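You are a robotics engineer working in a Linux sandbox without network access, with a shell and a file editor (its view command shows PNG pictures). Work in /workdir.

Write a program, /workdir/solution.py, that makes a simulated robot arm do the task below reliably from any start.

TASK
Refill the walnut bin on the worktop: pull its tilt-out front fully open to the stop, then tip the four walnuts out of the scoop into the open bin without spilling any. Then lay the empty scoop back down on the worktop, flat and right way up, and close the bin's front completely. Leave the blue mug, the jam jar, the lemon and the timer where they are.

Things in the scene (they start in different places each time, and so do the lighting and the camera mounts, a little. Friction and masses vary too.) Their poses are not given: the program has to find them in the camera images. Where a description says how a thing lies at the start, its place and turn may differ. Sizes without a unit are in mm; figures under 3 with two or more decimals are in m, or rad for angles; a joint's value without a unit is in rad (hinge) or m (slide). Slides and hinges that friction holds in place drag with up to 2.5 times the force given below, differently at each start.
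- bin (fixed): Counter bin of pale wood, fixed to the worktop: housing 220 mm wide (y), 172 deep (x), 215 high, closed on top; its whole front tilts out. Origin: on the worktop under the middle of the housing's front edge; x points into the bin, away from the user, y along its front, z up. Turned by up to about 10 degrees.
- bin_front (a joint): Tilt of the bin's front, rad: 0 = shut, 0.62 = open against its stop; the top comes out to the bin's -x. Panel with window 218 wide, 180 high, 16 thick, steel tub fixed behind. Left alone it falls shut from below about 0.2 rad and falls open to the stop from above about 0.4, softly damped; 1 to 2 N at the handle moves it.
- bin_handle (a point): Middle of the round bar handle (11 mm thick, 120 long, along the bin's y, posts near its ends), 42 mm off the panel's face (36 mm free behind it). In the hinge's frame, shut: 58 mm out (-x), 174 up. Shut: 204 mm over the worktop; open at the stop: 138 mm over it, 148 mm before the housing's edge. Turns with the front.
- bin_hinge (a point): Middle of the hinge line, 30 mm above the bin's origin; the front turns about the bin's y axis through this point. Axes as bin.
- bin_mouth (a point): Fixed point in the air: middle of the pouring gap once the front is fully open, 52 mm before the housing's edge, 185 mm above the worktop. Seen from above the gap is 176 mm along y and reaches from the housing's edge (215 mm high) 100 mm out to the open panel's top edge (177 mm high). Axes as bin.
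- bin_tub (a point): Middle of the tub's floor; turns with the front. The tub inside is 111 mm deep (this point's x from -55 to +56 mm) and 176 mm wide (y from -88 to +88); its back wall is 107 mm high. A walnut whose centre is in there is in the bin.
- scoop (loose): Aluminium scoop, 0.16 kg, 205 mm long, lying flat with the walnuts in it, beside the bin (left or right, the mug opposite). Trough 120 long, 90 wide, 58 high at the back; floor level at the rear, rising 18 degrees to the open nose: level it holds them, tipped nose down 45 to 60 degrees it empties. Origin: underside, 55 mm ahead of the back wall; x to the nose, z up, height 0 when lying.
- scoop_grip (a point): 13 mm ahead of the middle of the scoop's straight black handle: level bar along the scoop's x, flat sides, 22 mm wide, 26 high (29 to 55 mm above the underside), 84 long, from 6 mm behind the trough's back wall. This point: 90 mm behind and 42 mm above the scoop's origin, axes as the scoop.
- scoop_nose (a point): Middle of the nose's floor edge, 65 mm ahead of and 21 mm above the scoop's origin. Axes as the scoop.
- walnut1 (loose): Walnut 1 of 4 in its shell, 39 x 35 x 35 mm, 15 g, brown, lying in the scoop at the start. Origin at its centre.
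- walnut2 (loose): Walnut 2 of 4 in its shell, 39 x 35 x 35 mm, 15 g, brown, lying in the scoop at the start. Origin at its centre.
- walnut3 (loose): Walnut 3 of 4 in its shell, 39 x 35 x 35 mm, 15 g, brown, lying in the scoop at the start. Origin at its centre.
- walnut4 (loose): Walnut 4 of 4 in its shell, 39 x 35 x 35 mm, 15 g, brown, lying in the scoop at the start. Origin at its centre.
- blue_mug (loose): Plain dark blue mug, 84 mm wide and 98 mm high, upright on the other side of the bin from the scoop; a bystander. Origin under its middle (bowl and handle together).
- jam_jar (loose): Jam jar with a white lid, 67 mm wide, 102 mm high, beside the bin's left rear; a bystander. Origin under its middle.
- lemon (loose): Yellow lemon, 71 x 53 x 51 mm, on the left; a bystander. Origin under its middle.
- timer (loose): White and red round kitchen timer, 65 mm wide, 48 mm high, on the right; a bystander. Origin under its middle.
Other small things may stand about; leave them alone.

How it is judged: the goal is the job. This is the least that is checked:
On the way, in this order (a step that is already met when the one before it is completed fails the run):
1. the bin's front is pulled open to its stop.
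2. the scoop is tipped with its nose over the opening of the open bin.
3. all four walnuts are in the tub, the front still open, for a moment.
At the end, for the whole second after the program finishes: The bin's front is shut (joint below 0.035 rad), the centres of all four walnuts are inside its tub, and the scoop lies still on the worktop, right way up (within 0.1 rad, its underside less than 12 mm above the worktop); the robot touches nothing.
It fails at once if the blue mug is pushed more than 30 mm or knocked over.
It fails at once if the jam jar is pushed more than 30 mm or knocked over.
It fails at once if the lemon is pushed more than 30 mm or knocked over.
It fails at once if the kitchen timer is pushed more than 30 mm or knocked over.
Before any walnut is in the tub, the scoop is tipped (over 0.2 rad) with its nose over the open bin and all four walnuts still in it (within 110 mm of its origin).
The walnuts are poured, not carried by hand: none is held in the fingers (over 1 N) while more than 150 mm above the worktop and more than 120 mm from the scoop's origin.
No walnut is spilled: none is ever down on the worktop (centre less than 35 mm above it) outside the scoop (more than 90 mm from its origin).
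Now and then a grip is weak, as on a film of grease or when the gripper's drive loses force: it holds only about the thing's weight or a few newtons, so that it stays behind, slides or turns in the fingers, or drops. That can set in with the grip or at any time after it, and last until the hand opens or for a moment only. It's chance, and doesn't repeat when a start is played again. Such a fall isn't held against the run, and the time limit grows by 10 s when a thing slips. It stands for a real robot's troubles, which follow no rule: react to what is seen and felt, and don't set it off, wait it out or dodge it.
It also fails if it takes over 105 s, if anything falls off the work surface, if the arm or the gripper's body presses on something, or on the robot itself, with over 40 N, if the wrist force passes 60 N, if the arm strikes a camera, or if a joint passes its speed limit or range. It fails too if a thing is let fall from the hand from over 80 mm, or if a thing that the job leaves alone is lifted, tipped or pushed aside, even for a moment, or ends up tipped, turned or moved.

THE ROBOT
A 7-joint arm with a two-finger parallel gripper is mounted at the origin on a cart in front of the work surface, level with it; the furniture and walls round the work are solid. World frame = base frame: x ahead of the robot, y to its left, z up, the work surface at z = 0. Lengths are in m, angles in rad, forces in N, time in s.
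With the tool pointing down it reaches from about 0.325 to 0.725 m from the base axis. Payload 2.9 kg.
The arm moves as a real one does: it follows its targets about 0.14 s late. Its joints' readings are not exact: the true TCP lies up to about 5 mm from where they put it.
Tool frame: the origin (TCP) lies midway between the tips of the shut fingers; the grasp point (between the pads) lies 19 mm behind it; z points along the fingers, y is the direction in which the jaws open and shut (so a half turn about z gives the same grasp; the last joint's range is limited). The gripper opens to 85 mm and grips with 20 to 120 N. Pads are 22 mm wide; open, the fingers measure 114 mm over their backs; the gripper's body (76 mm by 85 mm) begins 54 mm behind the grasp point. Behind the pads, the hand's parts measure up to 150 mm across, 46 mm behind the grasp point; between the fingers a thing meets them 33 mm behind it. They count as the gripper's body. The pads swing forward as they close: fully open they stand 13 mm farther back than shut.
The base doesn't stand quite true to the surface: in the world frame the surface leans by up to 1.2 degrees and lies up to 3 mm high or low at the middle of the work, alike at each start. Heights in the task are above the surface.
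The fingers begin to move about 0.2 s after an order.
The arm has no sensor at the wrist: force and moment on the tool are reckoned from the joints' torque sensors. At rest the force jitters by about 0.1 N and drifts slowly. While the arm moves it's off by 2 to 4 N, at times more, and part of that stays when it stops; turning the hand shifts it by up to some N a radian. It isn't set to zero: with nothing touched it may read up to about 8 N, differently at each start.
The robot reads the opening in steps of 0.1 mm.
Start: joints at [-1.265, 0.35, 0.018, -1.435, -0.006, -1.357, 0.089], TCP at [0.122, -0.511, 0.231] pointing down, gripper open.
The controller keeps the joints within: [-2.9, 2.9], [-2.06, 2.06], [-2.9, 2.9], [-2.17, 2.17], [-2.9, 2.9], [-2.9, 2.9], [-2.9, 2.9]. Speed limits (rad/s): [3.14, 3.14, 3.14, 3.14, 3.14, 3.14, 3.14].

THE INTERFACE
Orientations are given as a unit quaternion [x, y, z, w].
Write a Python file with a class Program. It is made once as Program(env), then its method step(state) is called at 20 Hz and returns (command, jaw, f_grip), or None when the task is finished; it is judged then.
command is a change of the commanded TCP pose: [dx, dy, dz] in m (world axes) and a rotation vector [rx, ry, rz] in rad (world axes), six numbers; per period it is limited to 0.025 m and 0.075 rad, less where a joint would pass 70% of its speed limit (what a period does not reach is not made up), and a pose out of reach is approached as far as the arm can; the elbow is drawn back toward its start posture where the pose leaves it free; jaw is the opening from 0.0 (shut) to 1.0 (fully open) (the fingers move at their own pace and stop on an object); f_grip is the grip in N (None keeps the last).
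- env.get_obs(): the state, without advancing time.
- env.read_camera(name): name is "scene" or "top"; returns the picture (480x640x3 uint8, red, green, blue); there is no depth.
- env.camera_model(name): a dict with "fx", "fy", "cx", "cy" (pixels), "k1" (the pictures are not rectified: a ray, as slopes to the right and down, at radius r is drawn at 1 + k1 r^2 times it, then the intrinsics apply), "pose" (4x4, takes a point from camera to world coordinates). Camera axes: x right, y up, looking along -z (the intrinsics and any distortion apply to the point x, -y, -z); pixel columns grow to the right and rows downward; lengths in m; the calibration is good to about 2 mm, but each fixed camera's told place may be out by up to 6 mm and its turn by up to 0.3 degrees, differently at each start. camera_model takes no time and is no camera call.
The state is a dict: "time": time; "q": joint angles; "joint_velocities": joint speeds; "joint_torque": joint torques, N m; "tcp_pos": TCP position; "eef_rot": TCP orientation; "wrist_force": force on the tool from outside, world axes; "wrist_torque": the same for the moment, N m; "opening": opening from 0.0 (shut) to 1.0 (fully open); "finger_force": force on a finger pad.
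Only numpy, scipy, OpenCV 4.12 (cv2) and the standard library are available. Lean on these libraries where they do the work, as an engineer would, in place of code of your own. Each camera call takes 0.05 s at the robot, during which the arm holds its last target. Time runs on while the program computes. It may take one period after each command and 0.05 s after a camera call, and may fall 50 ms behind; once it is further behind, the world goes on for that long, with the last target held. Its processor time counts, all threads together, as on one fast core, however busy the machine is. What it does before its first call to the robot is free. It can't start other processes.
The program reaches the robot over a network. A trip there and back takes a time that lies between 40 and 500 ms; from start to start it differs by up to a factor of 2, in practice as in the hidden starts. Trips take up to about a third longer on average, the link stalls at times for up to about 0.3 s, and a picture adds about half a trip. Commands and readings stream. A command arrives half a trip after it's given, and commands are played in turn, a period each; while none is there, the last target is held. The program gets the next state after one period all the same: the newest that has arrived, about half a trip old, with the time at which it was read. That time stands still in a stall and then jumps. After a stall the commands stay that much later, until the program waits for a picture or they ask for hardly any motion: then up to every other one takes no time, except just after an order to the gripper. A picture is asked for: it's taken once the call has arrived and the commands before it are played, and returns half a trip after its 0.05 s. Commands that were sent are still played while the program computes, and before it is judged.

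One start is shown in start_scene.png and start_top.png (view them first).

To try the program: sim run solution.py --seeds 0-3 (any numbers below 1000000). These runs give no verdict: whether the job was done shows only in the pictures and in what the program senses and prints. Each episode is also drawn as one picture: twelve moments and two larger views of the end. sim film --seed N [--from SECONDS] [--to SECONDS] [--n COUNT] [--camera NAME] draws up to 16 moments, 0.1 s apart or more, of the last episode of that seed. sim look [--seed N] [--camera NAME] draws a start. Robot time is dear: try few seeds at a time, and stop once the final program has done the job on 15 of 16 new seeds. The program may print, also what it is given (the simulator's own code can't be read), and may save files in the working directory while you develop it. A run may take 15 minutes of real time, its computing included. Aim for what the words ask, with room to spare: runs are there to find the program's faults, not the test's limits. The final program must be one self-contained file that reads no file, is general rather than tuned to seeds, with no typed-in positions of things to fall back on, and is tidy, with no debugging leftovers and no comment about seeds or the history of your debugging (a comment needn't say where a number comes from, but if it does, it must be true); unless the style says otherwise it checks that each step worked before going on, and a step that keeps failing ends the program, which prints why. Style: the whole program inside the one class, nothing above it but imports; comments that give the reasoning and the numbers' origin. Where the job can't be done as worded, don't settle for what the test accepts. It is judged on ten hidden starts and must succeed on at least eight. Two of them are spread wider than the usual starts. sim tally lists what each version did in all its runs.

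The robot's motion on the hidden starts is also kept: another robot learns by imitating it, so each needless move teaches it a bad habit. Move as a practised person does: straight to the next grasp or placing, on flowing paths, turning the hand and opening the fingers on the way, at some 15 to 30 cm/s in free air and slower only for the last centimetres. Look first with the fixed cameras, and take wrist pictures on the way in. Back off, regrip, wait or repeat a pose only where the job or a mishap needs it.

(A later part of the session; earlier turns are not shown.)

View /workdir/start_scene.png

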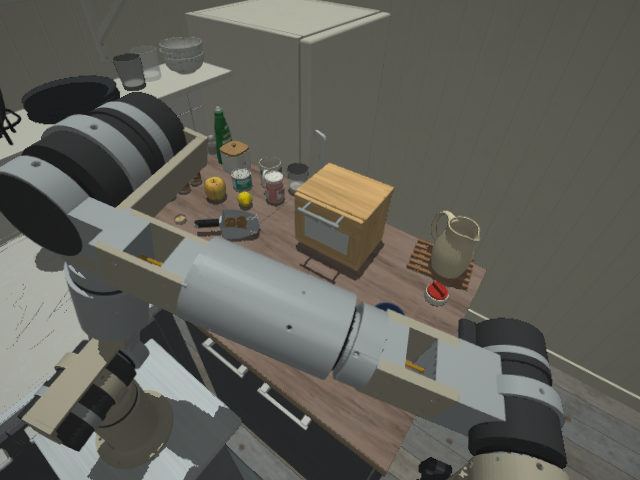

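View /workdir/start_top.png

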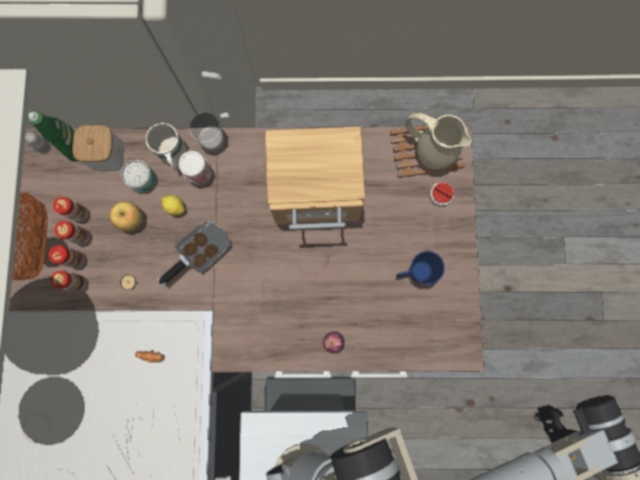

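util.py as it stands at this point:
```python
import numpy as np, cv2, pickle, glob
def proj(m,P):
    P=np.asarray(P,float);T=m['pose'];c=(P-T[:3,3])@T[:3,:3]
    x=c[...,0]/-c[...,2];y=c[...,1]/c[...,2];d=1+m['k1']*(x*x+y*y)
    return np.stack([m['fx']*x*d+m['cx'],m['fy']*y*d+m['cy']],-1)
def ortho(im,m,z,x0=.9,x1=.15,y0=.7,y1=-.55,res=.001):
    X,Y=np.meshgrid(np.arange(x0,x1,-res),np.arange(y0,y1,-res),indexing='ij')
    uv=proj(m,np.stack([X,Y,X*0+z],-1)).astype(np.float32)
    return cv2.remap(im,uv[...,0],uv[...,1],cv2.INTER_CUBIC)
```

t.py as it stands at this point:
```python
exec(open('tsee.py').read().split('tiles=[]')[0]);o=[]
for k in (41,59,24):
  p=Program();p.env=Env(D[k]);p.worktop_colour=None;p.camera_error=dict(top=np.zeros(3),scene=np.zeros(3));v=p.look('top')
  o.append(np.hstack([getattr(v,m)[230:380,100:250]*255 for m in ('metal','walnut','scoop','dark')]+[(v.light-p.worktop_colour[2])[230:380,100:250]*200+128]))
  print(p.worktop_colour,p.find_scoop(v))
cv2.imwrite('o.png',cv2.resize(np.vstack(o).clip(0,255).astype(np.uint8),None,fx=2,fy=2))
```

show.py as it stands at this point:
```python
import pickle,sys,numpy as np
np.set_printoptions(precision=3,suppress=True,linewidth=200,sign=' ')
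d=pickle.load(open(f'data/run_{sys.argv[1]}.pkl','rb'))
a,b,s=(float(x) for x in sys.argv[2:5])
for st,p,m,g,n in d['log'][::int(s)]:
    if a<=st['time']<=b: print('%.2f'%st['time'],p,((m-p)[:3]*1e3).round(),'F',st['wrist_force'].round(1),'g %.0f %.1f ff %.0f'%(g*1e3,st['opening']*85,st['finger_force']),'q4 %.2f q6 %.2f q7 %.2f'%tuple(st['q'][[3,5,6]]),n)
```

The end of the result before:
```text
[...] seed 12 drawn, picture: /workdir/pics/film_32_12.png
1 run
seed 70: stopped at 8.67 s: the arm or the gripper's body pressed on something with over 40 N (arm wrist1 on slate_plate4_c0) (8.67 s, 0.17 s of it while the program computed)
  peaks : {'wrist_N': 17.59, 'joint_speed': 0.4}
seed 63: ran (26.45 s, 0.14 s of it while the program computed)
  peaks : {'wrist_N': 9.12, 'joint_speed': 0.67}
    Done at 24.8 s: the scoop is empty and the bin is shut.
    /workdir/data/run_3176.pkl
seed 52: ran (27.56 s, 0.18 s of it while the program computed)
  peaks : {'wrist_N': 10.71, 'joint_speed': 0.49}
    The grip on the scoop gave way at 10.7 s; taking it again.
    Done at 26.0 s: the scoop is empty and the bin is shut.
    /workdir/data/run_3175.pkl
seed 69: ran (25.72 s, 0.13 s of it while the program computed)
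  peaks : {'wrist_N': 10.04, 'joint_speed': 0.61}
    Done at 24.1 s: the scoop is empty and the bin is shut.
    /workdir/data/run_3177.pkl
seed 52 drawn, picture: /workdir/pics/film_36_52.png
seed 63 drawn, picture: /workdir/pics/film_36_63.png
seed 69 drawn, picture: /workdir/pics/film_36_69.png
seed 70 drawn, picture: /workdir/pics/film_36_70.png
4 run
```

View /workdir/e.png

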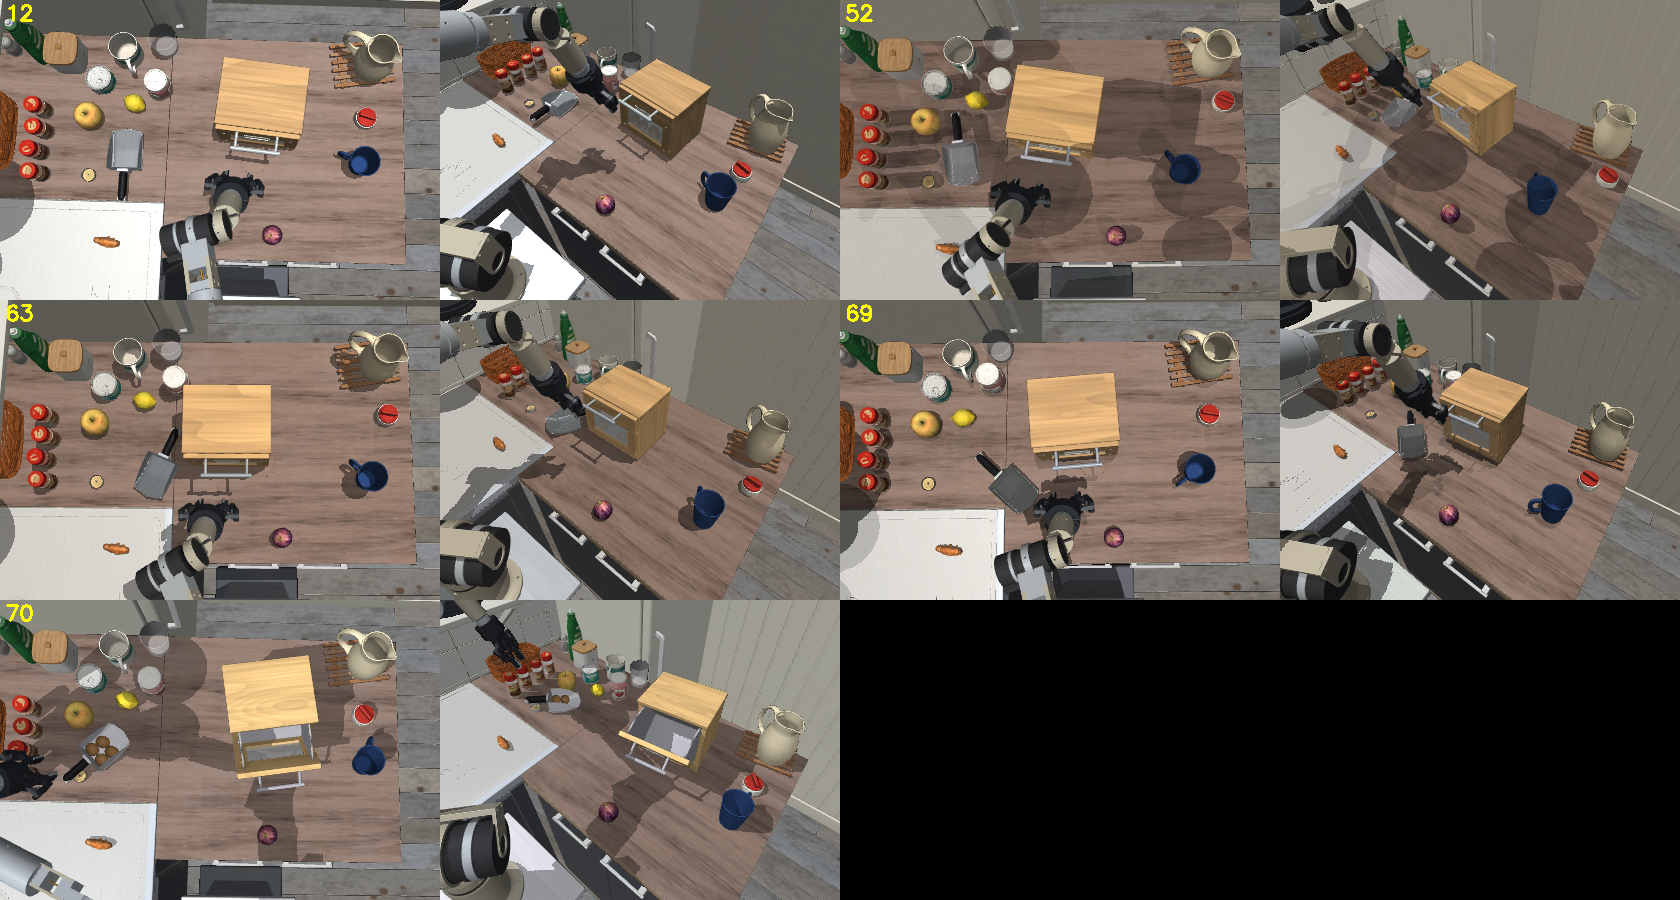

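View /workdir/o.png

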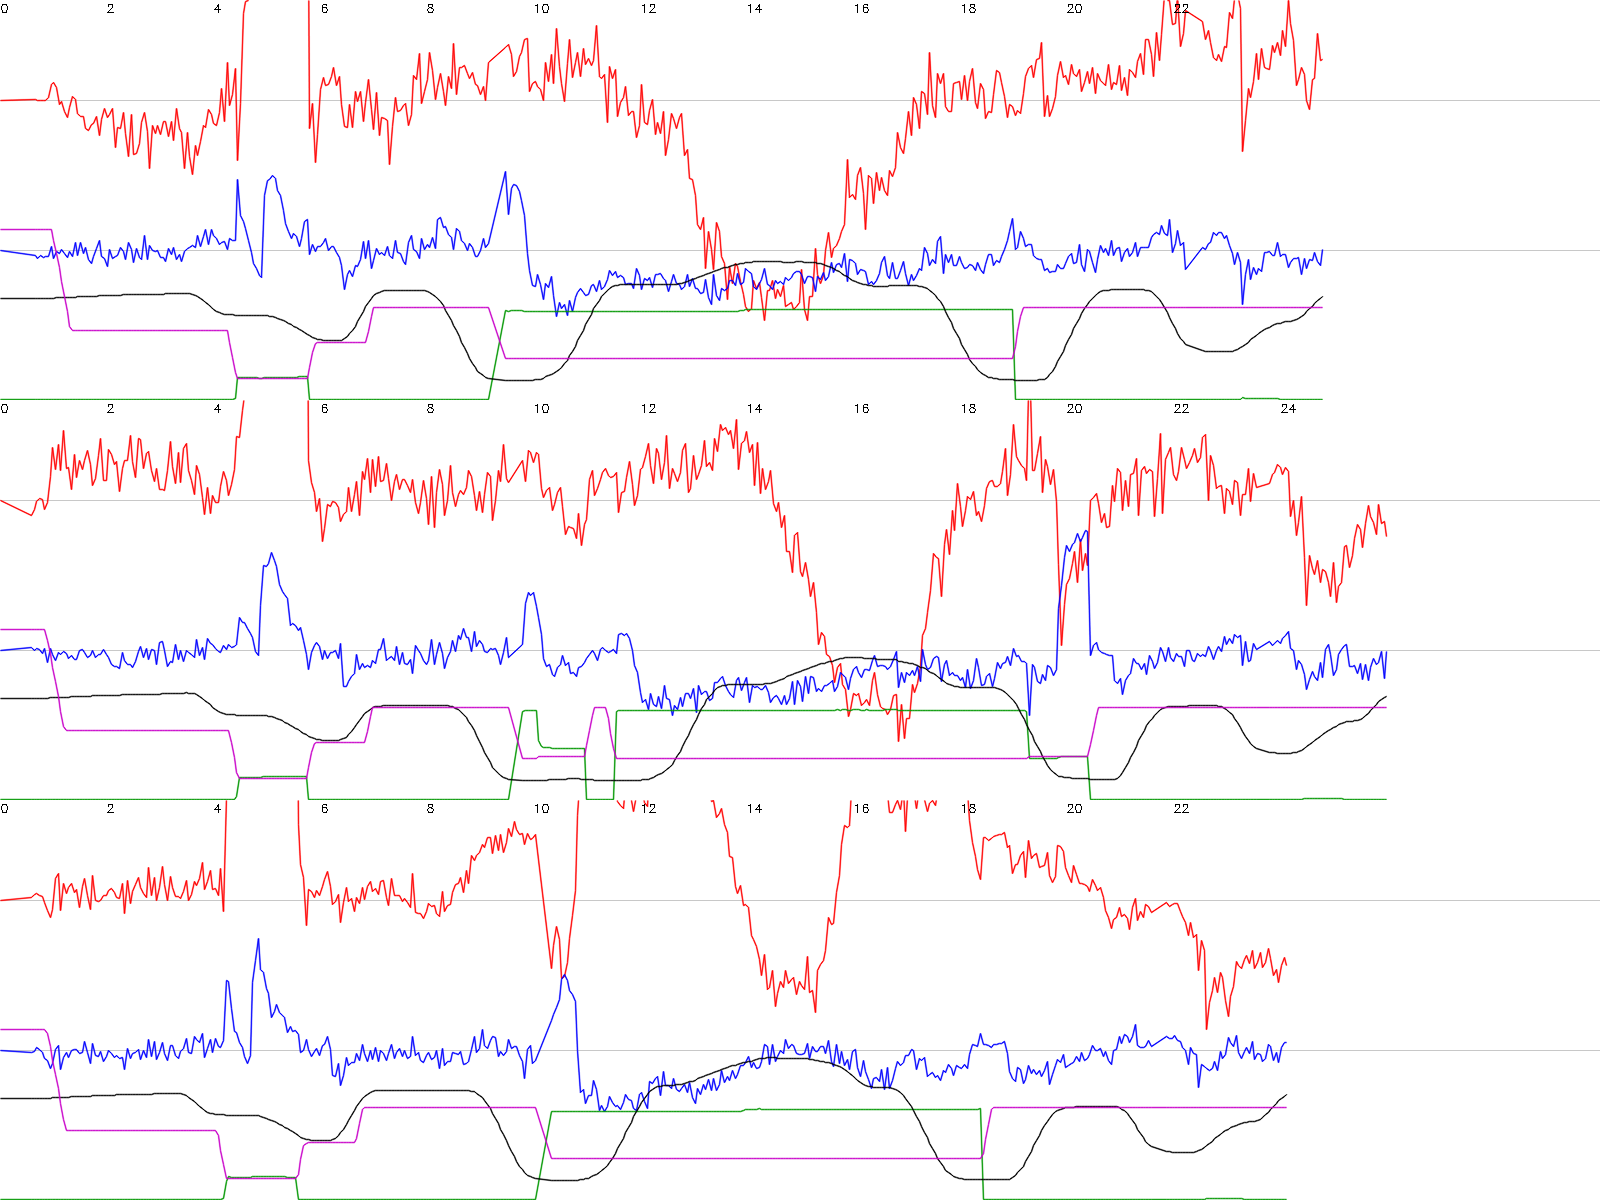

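```bash
cd /workdir; cat > t.py <<'E'
from util import *
D=[pickle.load(open(f,'rb')) for f in sorted(glob.glob('data/p0*.pkl'))]
print([ (i,int(proj(d['top_m'],[.4,.6,.45])[0])) for i,d in enumerate(D)])
k=int(np.argmax([proj(d['top_m'],[.4,.6,.45])[0] for d in D]));d=D[k];print(k)
a=cv2.resize(d['top'][0:480,0:100,::-1],None,fx=2,fy=2);b=cv2.resize(d['scene'][0:240,0:280,::-1],None,fx=4,fy=4,interpolation=cv2.INTER_CUBIC)
cv2.imwrite('o.png',np.hstack([a,(255*(b/255)**.7).astype(np.uint8)]))
for f in sorted(glob.glob('data/run_*.pkl')):
    L=pickle.load(open(f,'rb'))['log'];ff=np.array([l[0]['finger_force'] for l in L if l[3]==0 and l[2][2]>.06 and l[0]['opening']<.26])
    print(f[-8:-4],np.percentile(ff,[0,2,50,100]).round(1))
E
python3 t.py; python3 show.py 3175 18.8 20.4 2 | cut -c1-130; sim film --seed 70 --from 7.9 --to 8.67 --n 4
```

View /workdir/o.png

View /workdir/pics/film_36_70.png

```text
[(0, -37), (1, -28), (2, -26), (3, -26), (4, -32), (5, -41), (6, -50), (7, -33), (8, -35), (9, -18), (10, -29), (11, -36), (12, -32), (13, -27)]
9
2375 [87.2 87.3 89.2 89.3]
2376 [87.7 87.8 89.3 89.8]
2377 [91.  91.  92.2 92.6]
2378 [88.1 88.1 91.6 91.8]
2597 [87.5 87.5 91.4 91.5]
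2598 [87.9 87.9 90.2 90.5]
2599 [87.3 87.3 89.6 89.9]
2600 [87.8 87.8 89.  89. ]
2629 [73.5 90.1 90.5 91.5]
2637 [0.  0.  0.  6.6]
2640 [87.9 87.9 89.4 89.5]
2643 [88.  88.  89.4 89.5]
2982 [87.2 87.2 88.7 89.1]
2983 [82.9 88.  91.8 92.6]
2986 [87.1 87.3 88.8 89.2]
2988 [88.1 88.1 90.7 90.8]
3144 [29.6 45.1 89.  90.4]
3175 [40.3 40.9 88.6 89.1]
3176 [87.7 87.7 89.1 89.5]
3177 [87.4 87.4 89.8 90. ]
18.85 [ 0.618  0.368  0.219  0.15  -0.15   0.   ] [-15.  -4.  49.] F [ 2.2 -0.1 -1.6] g 0 20.5 ff 89 q4 -0.89 q6 -1.43 q7 0.35 ref
18.95 [ 0.619  0.368  0.192  0.144 -0.15   0.   ] [-12.   1.  62.] F [ 1.  -0.7 -1.9] g 0 20.5 ff 89 q4 -0.88 q6 -1.42 q7 0.43 ref
19.05 [ 0.619  0.368  0.164  0.144 -0.15   0.   ] [-7.  5. 73.] F [ 1.5 -0.  -1.1] g 0 20.5 ff 89 q4 -0.90 q6 -1.38 q7 0.48 refill
19.15 [ 0.619  0.368  0.137  0.144 -0.15   0.   ] [-6.  7. 76.] F [ 1.   0.8 -1.5] g 0 20.5 ff 89 q4 -0.94 q6 -1.33 q7 0.51 refill
19.25 [ 0.619  0.368  0.11   0.144 -0.15   0.   ] [-5.  7. 76.] F [ 1.4 -1.1 -1.7] g 0 20.5 ff 88 q4 -0.98 q6 -1.27 q7 0.52 refill
19.35 [ 0.619  0.368  0.087  0.144 -0.15   0.   ] [-5.  7. 72.] F [ 1.2  0.1 -1.8] g 0 21.2 ff 41 q4 -1.03 q6 -1.21 q7 0.53 refill
19.45 [ 0.619  0.368  0.069  0.144 -0.15   0.   ] [-5.  7. 62.] F [ 2.1 -1.2 -3.2] g 0 21.2 ff 41 q4 -1.06 q6 -1.15 q7 0.53 refill
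19.55 [ 0.619  0.368  0.058  0.144 -0.15   0.   ] [-5.  7. 48.] F [ 0.3 -0.2 -2.6] g 0 21.2 ff 41 q4 -1.09 q6 -1.10 q7 0.53 refill
19.65 [ 0.619  0.368  0.051  0.144 -0.15   0.   ] [-6.  7. 32.] F [ 1.1 -0.2 -1.9] g 0 21.2 ff 41 q4 -1.12 q6 -1.06 q7 0.54 refill
19.75 [ 0.619  0.368  0.049  0.144 -0.15   0.   ] [-6.  7. 18.] F [ 1.2 -0.7 -2.7] g 0 21.2 ff 41 q4 -1.13 q6 -1.03 q7 0.54 refill
19.85 [ 0.619  0.368  0.048  0.144 -0.15   0.   ] [-4.  5. 10.] F [ 1.2  0.   2.9] g 0 21.2 ff 42 q4 -1.14 q6 -1.00 q7 0.54 refill
19.95 [ 0.619  0.368  0.047  0.144 -0.15   0.   ] [-1.  4.  7.] F [ 0.4  0.8  7.2] g 0 21.2 ff 42 q4 -1.15 q6 -0.99 q7 0.55 refill
20.05 [ 0.619  0.368  0.047  0.144 -0.15   0.   ] [-1.  4.  6.] F [ 0.7  1.8  7.7] g 0 21.2 ff 43 q4 -1.15 q6 -0.99 q7 0.55 refill
20.15 [ 0.619  0.368  0.047  0.144 -0.15   0.   ] [-0.  4.  5.] F [ 2.   1.9  8.4] g 46 21.2 ff 43 q4 -1.15 q6 -0.98 q7 0.55 refil
20.25 [ 0.619  0.368  0.047  0.144 -0.15   0.   ] [-0.  3.  4.] F [ 2.   2.   8.4] g 46 21.2 ff 43 q4 -1.15 q6 -0.98 q7 0.55 refil
20.35 [ 0.619  0.368  0.047  0.144 -0.15   0.   ] [-0.  3.  4.] F [ 2.3  1.3  9.4] g 46 21.2 ff 43 q4 -1.15 q6 -0.98 q7 0.55 refil
picture: /workdir/pics/part_1_70.png
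```

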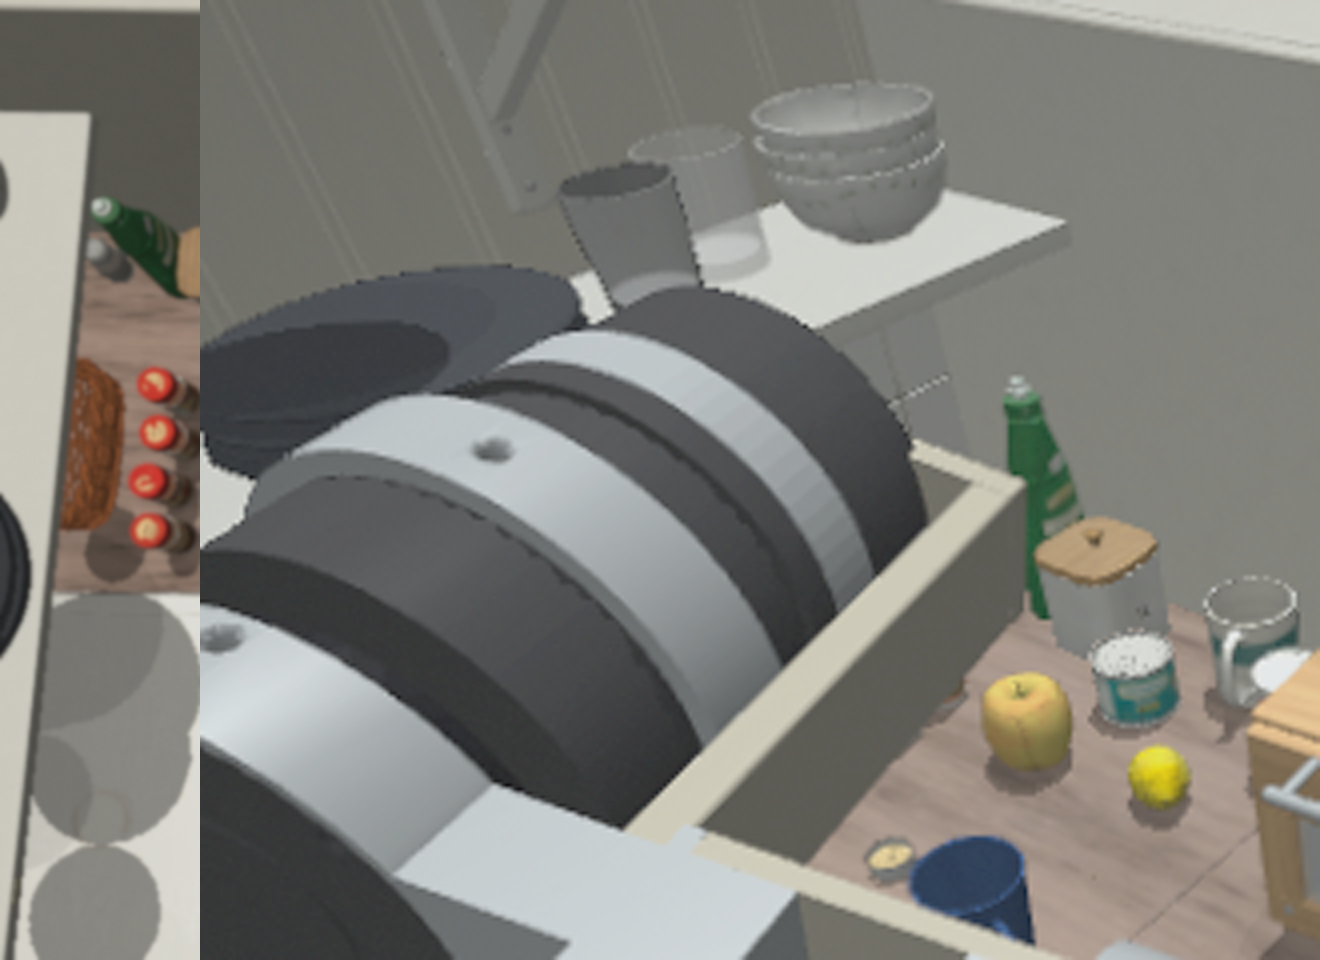

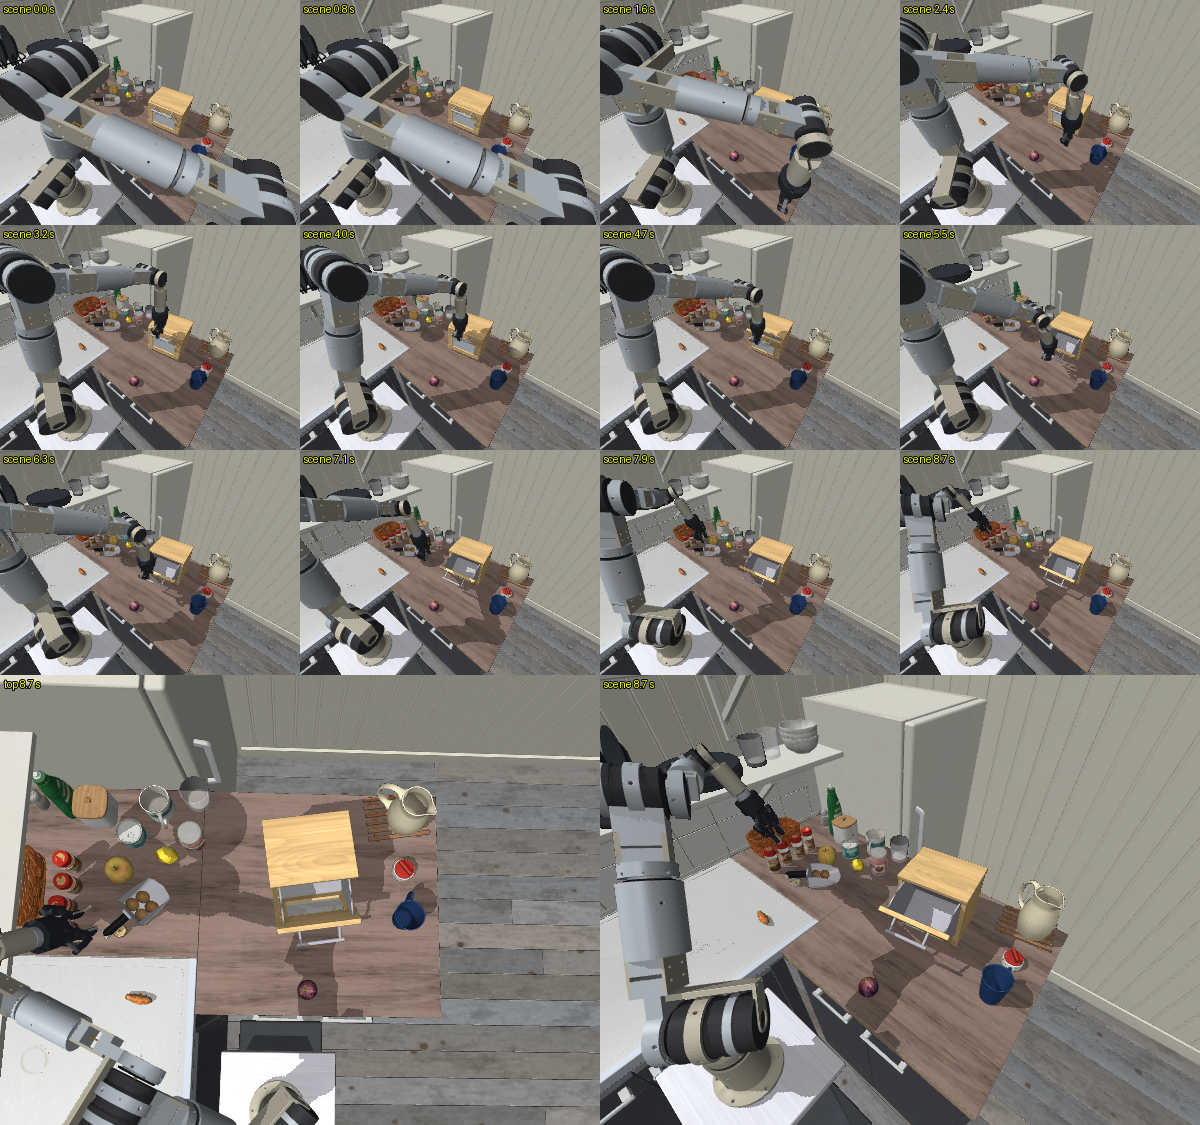

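```bash
cd /workdir && wc -l part_*.py && cat part_head.py part_init.py part_geo.py part_move.py
```

```bash
cd /workdir && cat part_job.py
```

```bash
cd /workdir && cat part_see.py; cat tkin.py util.py
```

View /workdir/start_scene.png

View /workdir/start_top.png

```text
  123 part_geo.py
   53 part_head.py
   48 part_init.py
  275 part_job.py
  276 part_move.py
  205 part_see.py
  980 total
from types import SimpleNamespace

import cv2
import numpy as np
from scipy.ndimage import map_coordinates
from scipy.spatial.transform import Rotation


class Program:
    """Opens the bin, pours the walnuts in, lays the scoop back and shuts the bin.

    All geometry is in the worktop frame: the base frame with the worktop's lean taken
    out, so that z is the height over the worktop. A pose is six numbers,
    [x, y, z, yaw, pitch, roll]. For the hand it is that of the grasp point, and with all
    angles zero the fingers point down and the jaws open along y. Yaw is never wrapped,
    so a pose also says which way round the wrist turns to get there.
    """

    PERIOD = 0.05

    # The worktop in the base frame, from touching it with the fingertips at four places:
    # z = -0.0075 + 0.019 x - 0.0045 y. The base stands the same way at each start.
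    LEAN = Rotation.from_rotvec([-0.0045, -0.019, 0.0]).as_matrix()
    LEVEL = np.array([0.0, 0.0, -0.0075])
    # The touches include the joint readings' error. The two cameras agree about the bin,
    # on average, with the worktop 3.5 mm lower than that.
    LEVEL_SEEN = LEVEL - [0.0, 0.0, 0.0035]

    # The arm, fitted to logged joint readings and TCP poses: each joint's axis (index and
    # sign) and the link that follows it. The last link ends at the grasp point.
    SHOULDER = np.array([0.0, 0.0, 0.2278])
    AXES = ((2, 1), (1, 1), (2, 1), (1, -1), (2, 1), (1, -1), (2, 1))
    LINKS = np.array([[0, 0.0656, 0], [0, 0, 0.4238], [0, -0.0570, 0], [0, 0, 0.3854],
                      [0, -0.0526, 0], [0, 0, 0], [0, 0, 0.2938]])
    START_JOINTS = np.array([-1.265, 0.35, 0.018, -1.435, -0.006, -1.357, 0.089])
    # The controller's ranges less 0.1 rad. Elbow and wrist also stay bent, away from
    # the stretched postures in which the joints would have to race.
    JOINT_LOW = np.array([-2.8, -1.96, -2.8, -2.07, -2.8, -2.3, -2.8])
    JOINT_HIGH = np.array([2.8, 1.96, 2.8, -0.62, 2.8, -0.3, 2.8])

    # Sizes from the task's description.
    TIP = 0.019                                      # fingertips beyond the grasp point
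    STROKE = 0.085
    STOP = 0.62                                      # the front's angle when fully open
    HINGE = np.array([0.0, 0.0, 0.030])              # in the bin's frame
    BAR = np.array([-0.058, 0.0, 0.174])             # handle, in the hinge's frame
    GRIP = np.array([-0.090, 0.0, 0.042])            # in the scoop's frame
    NOSE = np.array([0.065, 0.0, 0.021])

    # Plan views cover the arm's reach before the robot (x and y ranges) in square cells.
    AREA = ((0.2, 0.98), (-0.62, 0.66))
    CELL = 0.005

    OPEN, SHUT = 0.57, 0.025    # bounds on the front's angle, which the cameras read to about 0.015
    BAR_GAP = 0.034       # puts the inner finger midway in the 36 mm behind the bin's handle
    SCOOP_GAP = 0.046     # 12 mm to spare on each side of the scoop's handle
    SCOOP_FORCE = 90.0    # the load hangs some 8 cm ahead of the pads and tries to turn in them
    CARRY_HEIGHT = 0.235  # the scoop's underside passes 2 cm over the bin's lid
    POUR_PITCH = 1.0      # 57 degrees; it empties at 45 to 60

    SPEED = 0.28          # m/s
    TURN_RATE = 1.2       # rad/s, of the 1.5 that commands allow
    JOINT_RATE = 1.9      # rad/s, of the 2.2 above which commands are cut short
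    RAMP = 0.7            # s to reach full speed: 0.8 m/s2 at most, and the scoop's lip holds 3
    BUMP = 25.0           # N over the reading before a move that counts as running into something
    TRIES = 4             # of the job
    GRIP_TRIES = 7        # of a grip, which takes under 2 s
    UP = np.eye(6)[2]

    class Mishap(Exception):
        """A step went wrong in a way that trying again may mend."""

    class Failure(Exception):
        """The job can't be finished."""

    def __init__(self, env):
        self.env = env
        self.state = None
        self.pose = None
        self.gap, self.force = self.STROKE, 20.0
        self.worktop_colour = None
        self.camera_error = {"top": np.zeros(3), "scene": np.zeros(3)}
        self.bin = self.scoop = None
        self.to_covered = self.to_things = None
        self.angle = 0.0            # of the bin's front
        self.shut_reading = {}      # the angle each camera reads for the shut front
        self.full_cover = None      # walnut_cover() with all four in the scoop
        self.loaded = True          # walnuts are still in the scoop
        self.weak_periods = 0       # for how long the present grip on the scoop has been weak
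        self.spilled = 0
        self.commands = self.job()

    def step(self, state):
        self.state = state
        try:
            command = next(self.commands, None)
        except self.Failure as failure:
            print(f"Stopped at {state['time']:.1f} s: {failure}")
            return None
        return None if command is None else (command, self.gap / self.STROKE, self.force)

    # ------------------------------------------------------------------ geometry

    @staticmethod
    def rotation(pose):
        """Yaw about z after pitch about y after roll about x, for one pose or for many."""
        angles = np.asarray(pose, float)[..., 3:]
        flat = Rotation.from_euler("ZYX", angles.reshape(-1, 3)).as_matrix()
        return flat.reshape(angles.shape[:-1] + (3, 3))

    def placed(self, pose, points):
        """Points of a body (n x 3) in the worktop frame, for one pose or for many."""
        pose = np.asarray(pose, float)
        return np.asarray(points) @ self.rotation(pose).swapaxes(-1, -2) + pose[..., None, :3]

    def seen_from(self, pose, points):
        """Points of the worktop frame in the frame of a body."""
        return (points - pose[:3]) @ self.rotation(pose)

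    @staticmethod
    def lying(place):
        """The pose of a thing standing on the worktop at (x, y, yaw), for one place or for many."""
        return np.asarray(place, float) @ np.eye(6)[[0, 1, 3]]

    @staticmethod
    def grid(xs, ys, zs):
        return np.stack(np.meshgrid(xs, ys, zs, indexing="ij"), -1).reshape(-1, 3).astype(float)

    @staticmethod
    def nearest(angle, to, period):
        """The angle, give or take whole periods, that lies nearest to another."""
        return angle + period * np.round((to - angle) / period)

    def front_pose(self, angle):
        """The pose of the hinge's frame with the front tilted out by the angle, or by each of many."""
        return self.bin + np.r_[self.HINGE, 0, 0, 0] - np.multiply.outer(angle, np.eye(6)[4])

    def raised(self, pose, height):
        """The pose moved straight up to a height; one that is higher already stays."""
        return np.r_[pose[:2], max(pose[2], height), pose[3:]]

    def backed(self, pose, distance):
        """The hand's pose drawn back along its fingers."""
        return np.r_[self.placed(pose, [[0, 0, distance]])[0], pose[3:]]

    def holding(self, scoop, grasp):
        """The hand's pose when it holds the scoop at a pose (or at each of many) with a grasp.

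        The hand may be a number of half turns from the scoop, which reverses its pitch if odd.
        """
        scoop = np.asarray(scoop, float)
        hand = np.zeros(scoop.shape)
        hand[..., :3] = self.placed(scoop, [grasp.point])[..., 0, :]
        hand[..., 3] = scoop[..., 3] + np.pi * grasp.half_turns
        hand[..., 4] = (scoop[..., 4] - grasp.lean) * (-1.0) ** grasp.half_turns
        return hand

    def hand_balls(self, gap):
        """The hand at a gap between the pads as balls (x, y, z, radius) about the grasp point."""
        side = [[0, gap / 2 + 0.005, -0.009, 0.010], [0, gap / 2 + 0.005, 0.008, 0.011],
                [0, gap / 2 + 0.020, 0.034, 0.012], [0, 0.050, 0.055, 0.014], [0, 0.055, 0.08, 0.014]]
        middle = [[0, 0, z, 0.042] for z in (0.085, 0.12, 0.16, 0.20, 0.24)] + [[0, 0, 0.294, 0.08]]
        return np.vstack([side, np.multiply(side, [1, -1, 1, 1]), middle])

    def scoop_balls(self, grasp):
        """The corners of the held scoop as balls in the hand's frame."""
        side = [[0.057, 0.04, 0.024], [0.03, 0.042, 0.014], [0, 0.042, 0.004], [-0.052, 0.042, 0.004]]
        points = np.vstack([side, np.multiply(side, [1, -1, 1]), [[0.062, 0, 0.024], [-0.14, 0, 0.033]]])
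        local = self.seen_from(self.holding(np.zeros(6), grasp), points)
        return np.c_[local, np.full(len(local), 0.004)]

    def bin_clearance(self, poses, balls, angle):
        """The least distance at each pose between the balls and the bin with its front at an angle."""
        def to_box(local, low, high):
            out = np.maximum(np.subtract(low, local), local - high)
            return np.linalg.norm(np.maximum(out, 0), axis=-1) + np.minimum(out.max(-1), 0)

        points = self.placed(poses, balls[:, :3])
        fixed, front = self.seen_from(self.bin, points), self.seen_from(self.front_pose(angle), points)
        for local in (fixed, front):
            local[..., 1] = np.abs(local[..., 1])    # the bin's two halves are alike
        distances = [to_box(fixed, [0, -0.114, 0], [0.174, 0.114, 0.215]),           # housing
                     to_box(fixed, [-0.15 * angle, 0.085, 0.1], [0, 0.095, 0.195]),  # the tub's side
                     to_box(front, [-0.016, -0.109, 0], [0, 0.109, 0.180]),          # panel
                     to_box(front, [-0.064, -0.06, 0.168], [-0.052, 0.06, 0.180]),   # bar
                     to_box(front, [-0.064, 0.042, 0.168], [0, 0.054, 0.180])]       # post
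        return (np.min(distances, axis=0) - balls[:, 3]).min(-1)

    def arm_pose(self, joints):
        """The grasp point, the hand's rotation and the Jacobian for rows of joint angles."""
        count = len(joints)
        turn, point = np.tile(np.eye(3), (count, 1, 1)), np.tile(self.SHOULDER, (count, 1))
        axes, pivots = np.empty((count, 7, 3)), np.empty((count, 7, 3))
        for i, (axis, sign) in enumerate(self.AXES):
            axes[:, i], pivots[:, i] = sign * turn[:, :, axis], point
            turn = turn @ Rotation.from_rotvec(np.outer(sign * joints[:, i], np.eye(3)[axis])).as_matrix()
            point = point + turn @ self.LINKS[i]
        jacobian = np.concatenate([np.cross(axes, point[:, None] - pivots), axes], 2).swapaxes(1, 2)
        # The last link's z runs along the fingers; the hand's frame here has z toward the wrist.
        return point, turn * [-1, 1, -1], jacobian

    def beyond_range(self, joints):
        """By how much each track of joint angles breaks the working ranges; negative if it doesn't."""
        return np.maximum(self.JOINT_LOW - joints, joints - self.JOINT_HIGH).max((-2, -1))

    def predict_joints(self, paths, seconds):
        """The joint angles along paths (paths x poses x 6) whose poses are so many seconds apart.

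        The elbow is drawn toward its start posture at a rate that matches logged
        runs of the controller to about 0.1 rad.
        """
        goals, turns = paths[..., :3] @ self.LEAN.T + self.LEVEL, self.LEAN @ self.rotation(paths)
        joints, track = np.tile(self.state["q"], (len(paths), 1)), []
        for k in range(paths.shape[1]):
            point, turn, jacobian = self.arm_pose(joints)
            twist = Rotation.from_matrix(turns[:, k] @ turn.swapaxes(1, 2)).as_rotvec()
            pull = 0.8 * seconds * (self.START_JOINTS - joints) * [0, 1, 1, 1, 1, 1, 0]
            error = np.c_[goals[:, k] - point, twist][..., None] - jacobian @ pull[..., None]
            step = jacobian.swapaxes(1, 2) @ np.linalg.solve(
                jacobian @ jacobian.swapaxes(1, 2) + 2e-4 * np.eye(6), error)
            joints = joints + pull + np.clip(step[..., 0], -0.8, 0.8)
            track.append(joints)
        return np.stack(track, 1)

    # ------------------------------------------------------------------ moving

    def leg(self, to, overlap=0.0, pace=1.0):
        """A part of a move: a pose to go straight to, or a row of poses to go through.

        It starts `overlap` seconds before the leg before it ends, which rounds the corner.
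        """
        return SimpleNamespace(poses=np.atleast_2d(to), overlap=overlap, pace=pace)

    def path(self, start, legs):
        """The poses of a move, one for each period: the sum of its legs' smooth displacements."""
        ramp = np.hanning(round(self.RAMP / self.PERIOD) + 2)[1:-1]
        parts, end, here = [], 0, start
        for leg in legs:
            poses = np.vstack([here, leg.poses])
            steps = np.diff(poses, axis=0)
            periods = np.maximum(np.linalg.norm(steps[:, :3], axis=1) / self.SPEED,
                                 np.linalg.norm(steps[:, 3:], axis=1) / self.TURN_RATE) / self.PERIOD / leg.pace
            clock = np.r_[0, np.cumsum(periods + 1e-9)]
            if clock[-1] > 1e-3:
                progress = np.cumsum(np.convolve(np.ones(int(np.ceil(clock[-1]))), ramp))
                at = progress / progress[-1] * clock[-1]
                shift = np.stack([np.interp(at, clock, column) for column in (poses - here).T], 1)
                begin = max(end - round(leg.overlap / self.PERIOD), 0)
                parts.append((begin, shift))
                end = max(end, begin + len(shift))
            here = poses[-1]
        path = np.tile(start, (max(end, 1), 1))
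        for begin, shift in parts:
            path[begin:begin + len(shift)] += shift
            path[begin + len(shift):] += shift[-1]
        return path

    @staticmethod
    def along(path, indices):
        return np.stack([np.interp(indices, np.arange(len(path)), column) for column in path.T], 1)

    def resampled(self, path, count):
        return self.along(path, np.linspace(0, len(path) - 1, count))

    def within_rates(self, path):
        """The path, slowed if a joint or the hand's turning would be too fast for the controller."""
        coarse = self.resampled(np.vstack([self.pose, path]), len(path) // 4 + 2)
        seconds = len(path) * self.PERIOD / (len(coarse) - 1)
        joint_steps = np.abs(np.diff(self.predict_joints(coarse[None], seconds)[0, 1:], axis=0))
        turns = np.linalg.norm(np.diff(coarse[:, 3:], axis=0), axis=1)
        excess = max(joint_steps.max(initial=0) / self.JOINT_RATE, turns.max() / 1.35) / seconds
        return self.resampled(path, int(np.ceil(len(path) * excess))) if excess > 1 else path

    def command(self, pose):
        """The change in the base frame that takes the commanded TCP to the hand's pose."""
        both = np.array([self.pose, pose])
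        tips, (before, after) = self.placed(both, [[0, 0, -self.TIP]])[:, 0], self.rotation(both)
        self.pose = np.array(pose)
        return np.r_[self.LEAN @ (tips[1] - tips[0]),
                     self.LEAN @ Rotation.from_matrix(after @ before.T).as_rotvec()]

    def hand_pose(self, point, turn, near_yaw):
        """The pose for a grasp point and hand rotation given in the base frame."""
        yaw, pitch, roll = Rotation.from_matrix(self.LEAN.T @ turn).as_euler("ZYX")
        return np.r_[(point - self.LEVEL) @ self.LEAN, self.nearest(yaw, near_yaw, 2 * np.pi), pitch, roll]

    def measured_pose(self):
        turn = Rotation.from_quat(self.state["eef_rot"]).as_matrix() * [1, -1, -1]
        return self.hand_pose(self.state["tcp_pos"] + self.TIP * turn[:, 2], turn, self.pose[3])

    def follow(self, path, watch=None):
        """Plays a path, calling `watch` each period with the seconds that are left of it.

        If `watch` returns true the hand brakes and goes back the way it came, and the
        result is how far it had got, in m. A path played to its end gives None.
        """
        path = self.within_rates(path)
        before = self.state["wrist_force"].copy()
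        at, rate, turned_at = 0.0, 1.0, None
        while 0 <= at <= len(path) - 1:
            push = self.state["wrist_force"] - before
            if np.linalg.norm(push) > self.BUMP:
                yield from self.yield_to(push)
                raise self.Mishap("the hand ran into something")
            if watch and watch((len(path) - 1 - at) * self.PERIOD) and turned_at is None:
                turned_at = np.linalg.norm(self.pose[:3] - path[0, :3])
            if turned_at is not None:
                # Braking a rise can be sharp; braking across has to keep the walnuts behind the lip.
                rising = np.linalg.norm(self.pose[:2] - path[0, :2]) < 0.01
                rate = max(rate - (1.0 if rising else 0.2), -1.0)
            yield self.command(self.along(path, [at])[0])
            at += rate
        if turned_at is not None:
            yield self.command(path[0] if at < 0 else path[-1])
        return turned_at

    def yield_to(self, push):
        """Takes the command back at once from where it has run ahead to just clear of the contact."""
        clear = self.measured_pose() + np.r_[0.004 * push / np.linalg.norm(push), 0, 0, 0]
        change = clear - self.pose
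        periods = int(max(np.linalg.norm(change[:3]) / 0.015, np.linalg.norm(change[3:]) / 0.05)) + 1
        for pose in np.linspace(self.pose, clear, periods + 1)[1:]:
            yield self.command(pose)

    def wait(self, seconds, until=None):
        """Holds still for so long, or until a condition is met; returns whether it was."""
        for _ in range(round(seconds / self.PERIOD)):
            if until and until():
                return True
            yield np.zeros(6)
        return False

    def opening(self):
        return self.state["opening"] * self.STROKE

    def reach(self, goal, gap):
        """The empty hand's path to a goal: out along the fingers, across, and in along them.

        It crosses with the fingertips over the tallest loose thing (the jar, 102 mm), as low as
        clears the bin. It bows away from the base where the elbow can't fold enough to go straight.
        """
        away = self.backed(self.pose, 0.055) if self.pose[2] < 0.24 else self.pose
        above, paths = self.backed(goal, 0.055), []
        share = np.linspace(0, 1, 13)[1:, None]
        for height in (0.15, 0.19, 0.23, 0.27):
            first, last = self.raised(away, height), self.raised(above, height)
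            for bow in (0.0, 0.03, 0.07):
                across = first + share * (last - first)
                across[:, :2] *= 1 + bow * 4 * share * (1 - share) / np.hypot(across[:, :1], across[:, 1:2])
                paths.append(self.path(self.pose, [
                    self.leg(away), self.leg(first, self.RAMP), self.leg(across, 0.55),
                    self.leg(above, 0.55), self.leg(goal, self.RAMP if above[2] < height else 0.55)]))
        poses = np.array([self.resampled(path, 24) for path in paths])
        # Near its two ends the hand is close to the bin on purpose; further off it wants 2 cm.
        from_ends = np.linalg.norm(poses[..., None, :3] - np.array([self.pose[:3], goal[:3]]), axis=-1).min(-1)
        wanted = np.clip(0.25 * from_ends - 0.012, -1, 0.02)
        short = (wanted - self.bin_clearance(poses, self.hand_balls(gap), self.angle)).max(1)
        beyond = self.beyond_range(self.predict_joints(poses, len(paths[0]) * self.PERIOD / 24))
        lengths = np.linalg.norm(np.diff(poses[..., :3], axis=1), axis=-1).sum(1)
        return paths[np.argmin(lengths + 30 * np.maximum(short, 0) + 4 * np.maximum(beyond - 0.03, 0))]

    # ------------------------------------------------------------------ planning the scoop's moves

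    def grasps(self, angle, least_clearance):
        """The best grasp of the lying scoop for each lean of the hand that has room by the bin.

        Leaning the hand back over the handle is the surer hold: should the scoop turn in the
        pads, the handle's end meets the hand before the walnuts roll. The other leans and places
        are there for reach and for room. The pads sit 4 mm high, well clear of the worktop.
        Costs are in seconds of motion that it is worth spending to avoid the drawback.
        """
        balls, best = self.hand_balls(self.SCOOP_GAP), {}
        for along in (0.0, 0.008, -0.02):
            for lean in (0.45, 0.3, 0.15, 0.0, -0.15, -0.3):
                if along > 0 and lean > 0.2:
                    continue    # the fingertips would reach the trough's back wall
                grasp = SimpleNamespace(point=self.GRIP + [along, 0, 0.004], lean=lean, half_turns=0)
                hand = self.holding(self.scoop, grasp)
                way_in = np.array([self.backed(hand, d) for d in (0, 0.02, 0.04, 0.055)])
                way_in = np.vstack([way_in, way_in[-1] + np.outer([0.04, 0.08, 0.12], self.UP)])
                clearance = self.bin_clearance(way_in, balls, angle).min()
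                centres = self.placed(hand, balls[:, :3])
                low = centres[:, 2] - balls[:, 3] < 0.11
                to_things = (self.read_plan(self.to_things, centres[low]) - balls[low, 3]).min()
                grasp.cost = (2.5 * (0.45 - lean) + 60 * abs(along) + 300 * max(0.02 - clearance, 0)
                              + 150 * max(0.015 - to_things, 0))
                if clearance > least_clearance and (lean not in best or grasp.cost < best[lean].cost):
                    best[lean] = grasp
        # Each comes in those of its half-turned forms that the last joint can take.
        bearing = np.arctan2(self.scoop[1], self.scoop[0])
        return [SimpleNamespace(**{**vars(grasp), "half_turns": n}) for grasp in best.values()
                for n in range(-3, 4) if abs(self.scoop[3] + n * np.pi - bearing) < 2.7]

    def pouring(self, heading):
        """The scoop's poses as it tips about its nose, which sinks toward the middle of the mouth.

        The nose stays a little short of the middle, since the walnuts leave it rolling forward.
        """
        turn = heading - self.bin[3]
        nose = self.placed(self.bin, [[-0.058 - 0.008 * np.cos(turn), -0.022 * np.sin(turn), 0]])[0]
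        poses = np.zeros((12, 6))
        poses[:, 3], poses[:, 4] = heading, np.linspace(0, self.POUR_PITCH, len(poses))
        heights = np.linspace(self.CARRY_HEIGHT + self.NOSE[2], 0.205, len(poses))
        poses[:, :3] = nose + np.outer(heights, [0, 0, 1]) - self.placed(poses, [self.NOSE])[:, 0]
        return poses

    def pour_poses(self, plan):
        """The hand's poses at the grasp, at the top of the lift, and while tipping."""
        start = self.holding(self.scoop, plan.grasp)
        tipping = self.holding(self.pouring(plan.heading), plan.grasp)
        side = np.sign(self.seen_from(self.bin, self.scoop[:3])[1])
        swerve = np.r_[self.rotation(self.bin) @ [0, side * plan.swerve, 0], 0, 0, 0]
        return start, self.raised(start + swerve, tipping[0, 2]), tipping

    def pour_path(self, plan):
        """The hand's path from the grasp up, across to the mouth, and tipping.

        The first 2 cm go gently: a hold that fails to take the load then shows
        while the scoop is still too low to turn far enough to spill.
        """
        start, high, tipping = self.pour_poses(plan)
        return self.path(start, [self.leg(start + 0.018 * self.UP), self.leg(high, 0.3),
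                                 self.leg(tipping[0], plan.overlap), self.leg(tipping[1:], 0.6, pace=0.55)])

    def carries_clear(self, path, grasp, angle):
        """Whether hand and scoop keep clear of the bin and, while low, of the loose things."""
        scoop = self.scoop_balls(grasp)
        to_bin = self.bin_clearance(path, np.vstack([self.hand_balls(0.022), scoop]), angle)
        corners = self.placed(path, scoop[:, :3])
        to_things = np.where(corners[..., 2] < 0.11, self.read_plan(self.to_things, corners), 1).min(1)
        # Where it starts with less room than is asked, it must just get no closer.
        return (to_bin.min() > min(0.01, to_bin[0] - 0.002)
                and to_things.min() > min(0.015, to_things[0] - 0.003))

    def ranked(self, plans, paths):
        """The plans whose paths keep within the joints' ranges, the quickest and surest first.

        Besides its path, there and back, each costs the time to turn the hand from the bin's
        handle to the grasp and from there to the push that shuts the bin.
        """
        if not plans:
            return []
        poses = np.array([np.vstack([np.linspace(self.pose, path[0], 11)[1:], path[:1], path[:1],
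                                     self.resampled(path, 24)]) for path in paths])
        joints = self.predict_joints(poses, 0.25)[:, 11:]
        beyond = self.beyond_range(joints)
        yaws = poses[:, 11, 3] - self.bin[3]
        turning = (np.maximum(np.abs(yaws + np.pi / 2), 1) + np.maximum(np.abs(yaws), 1)) / self.TURN_RATE
        costs = (turning + [plan.cost + 2 * self.PERIOD * len(path) for plan, path in zip(plans, paths)]
                 + 0.3 * np.abs(np.diff(joints, axis=1)).max(2).sum(1) + 15 * np.maximum(beyond + 0.1, 0))
        return [plans[k] for k in np.argsort(costs) if beyond[k] < 0.05]

    def plan_pour(self):
        """Chooses grasp and pouring direction together, or None if the open front is in the way.

        Whether the arm reaches depends on both: tipping swings the wrist far out over the nose.
        """
        bearing, plans = np.arctan2(self.bin[1], self.bin[0]), []
        for grasp in self.grasps(self.STOP, 0.008):
            for turn in np.radians([-90, -60, -30, 0, 30, 60, 90]):
                heading = self.nearest(self.bin[3] + turn, self.scoop[3], 2 * np.pi)
                if abs(heading + np.pi * grasp.half_turns - bearing) < 2.7:
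                    # From the front the mouth is twice as wide as the scoop, from the side barely wider.
                    plans.append(SimpleNamespace(grasp=grasp, heading=heading,
                                                 cost=grasp.cost + 1.2 * np.sin(turn) ** 4))
        # A scoop that lies close under the open front's corner has to swerve outward as it rises.
        for swerve in (0.0, 0.07):
            for plan in plans:
                plan.swerve, plan.overlap = swerve, self.RAMP
            for plan in self.ranked(plans, [self.pour_path(plan) for plan in plans])[:12]:
                for overlap in (self.RAMP, 0.3):
                    plan.overlap = overlap
                    if self.carries_clear(self.pour_path(plan)[::2], plan.grasp, self.STOP):
                        return plan
        return None

    def plan_shift(self):
        """A grasp with the front shut, and the nearest bare spot that leaves room with it open."""
        places = self.grid(np.arange(-0.2, 0.21, 0.02), np.arange(-0.2, 0.21, 0.02), np.arange(-1.2, 1.3, 0.3))
        places = places[np.argsort(np.hypot(places[:, 0], places[:, 1]) + 0.08 * np.abs(places[:, 2]))]
        spots = self.scoop + self.lying(places)
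        outline = np.vstack([self.grid([-0.055, 0, 0.065], [-0.045, 0, 0.045], [0]),
                             self.grid([-0.14], [0], [0]), self.grid([-0.09], [-0.04, 0.04], [0])])
        spots = spots[self.read_plan(self.to_covered, self.placed(spots, outline)).min(1) > 0.015]
        upright = SimpleNamespace(point=self.GRIP, lean=0.0, half_turns=0)
        hands = self.holding(spots, upright)
        balls = np.vstack([self.hand_balls(self.SCOOP_GAP), self.scoop_balls(upright)])
        roomy = np.min([self.bin_clearance(hands + [0, 0, z, 0, 0, 0], balls, self.STOP) for z in (0, 0.08, 0.15)], 0)
        spots = spots[(roomy > 0.03) & (np.abs(np.hypot(hands[:, 0], hands[:, 1]) - 0.55) < 0.11)][:8]
        plans = [SimpleNamespace(grasp=grasp, spot=spot, cost=grasp.cost + 0.1 * k)
                 for grasp in self.grasps(self.angle, -0.004) for k, spot in enumerate(spots)]
        return next((plan for plan in self.ranked(plans, [self.shift_path(plan) for plan in plans])
                     if self.carries_clear(self.shift_path(plan), plan.grasp, self.angle)), None)

    def shift_path(self, plan):
        """The hand's path for a short hop of the scoop, just clear of the worktop."""
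        start, goal = self.holding([self.scoop, plan.spot], plan.grasp)
        return self.path(start, [self.leg(start + 0.025 * self.UP, pace=0.3), self.leg(goal + 0.025 * self.UP, 0.45),
                                 self.leg(goal + 0.001 * self.UP, 0.5, pace=0.3)])
```

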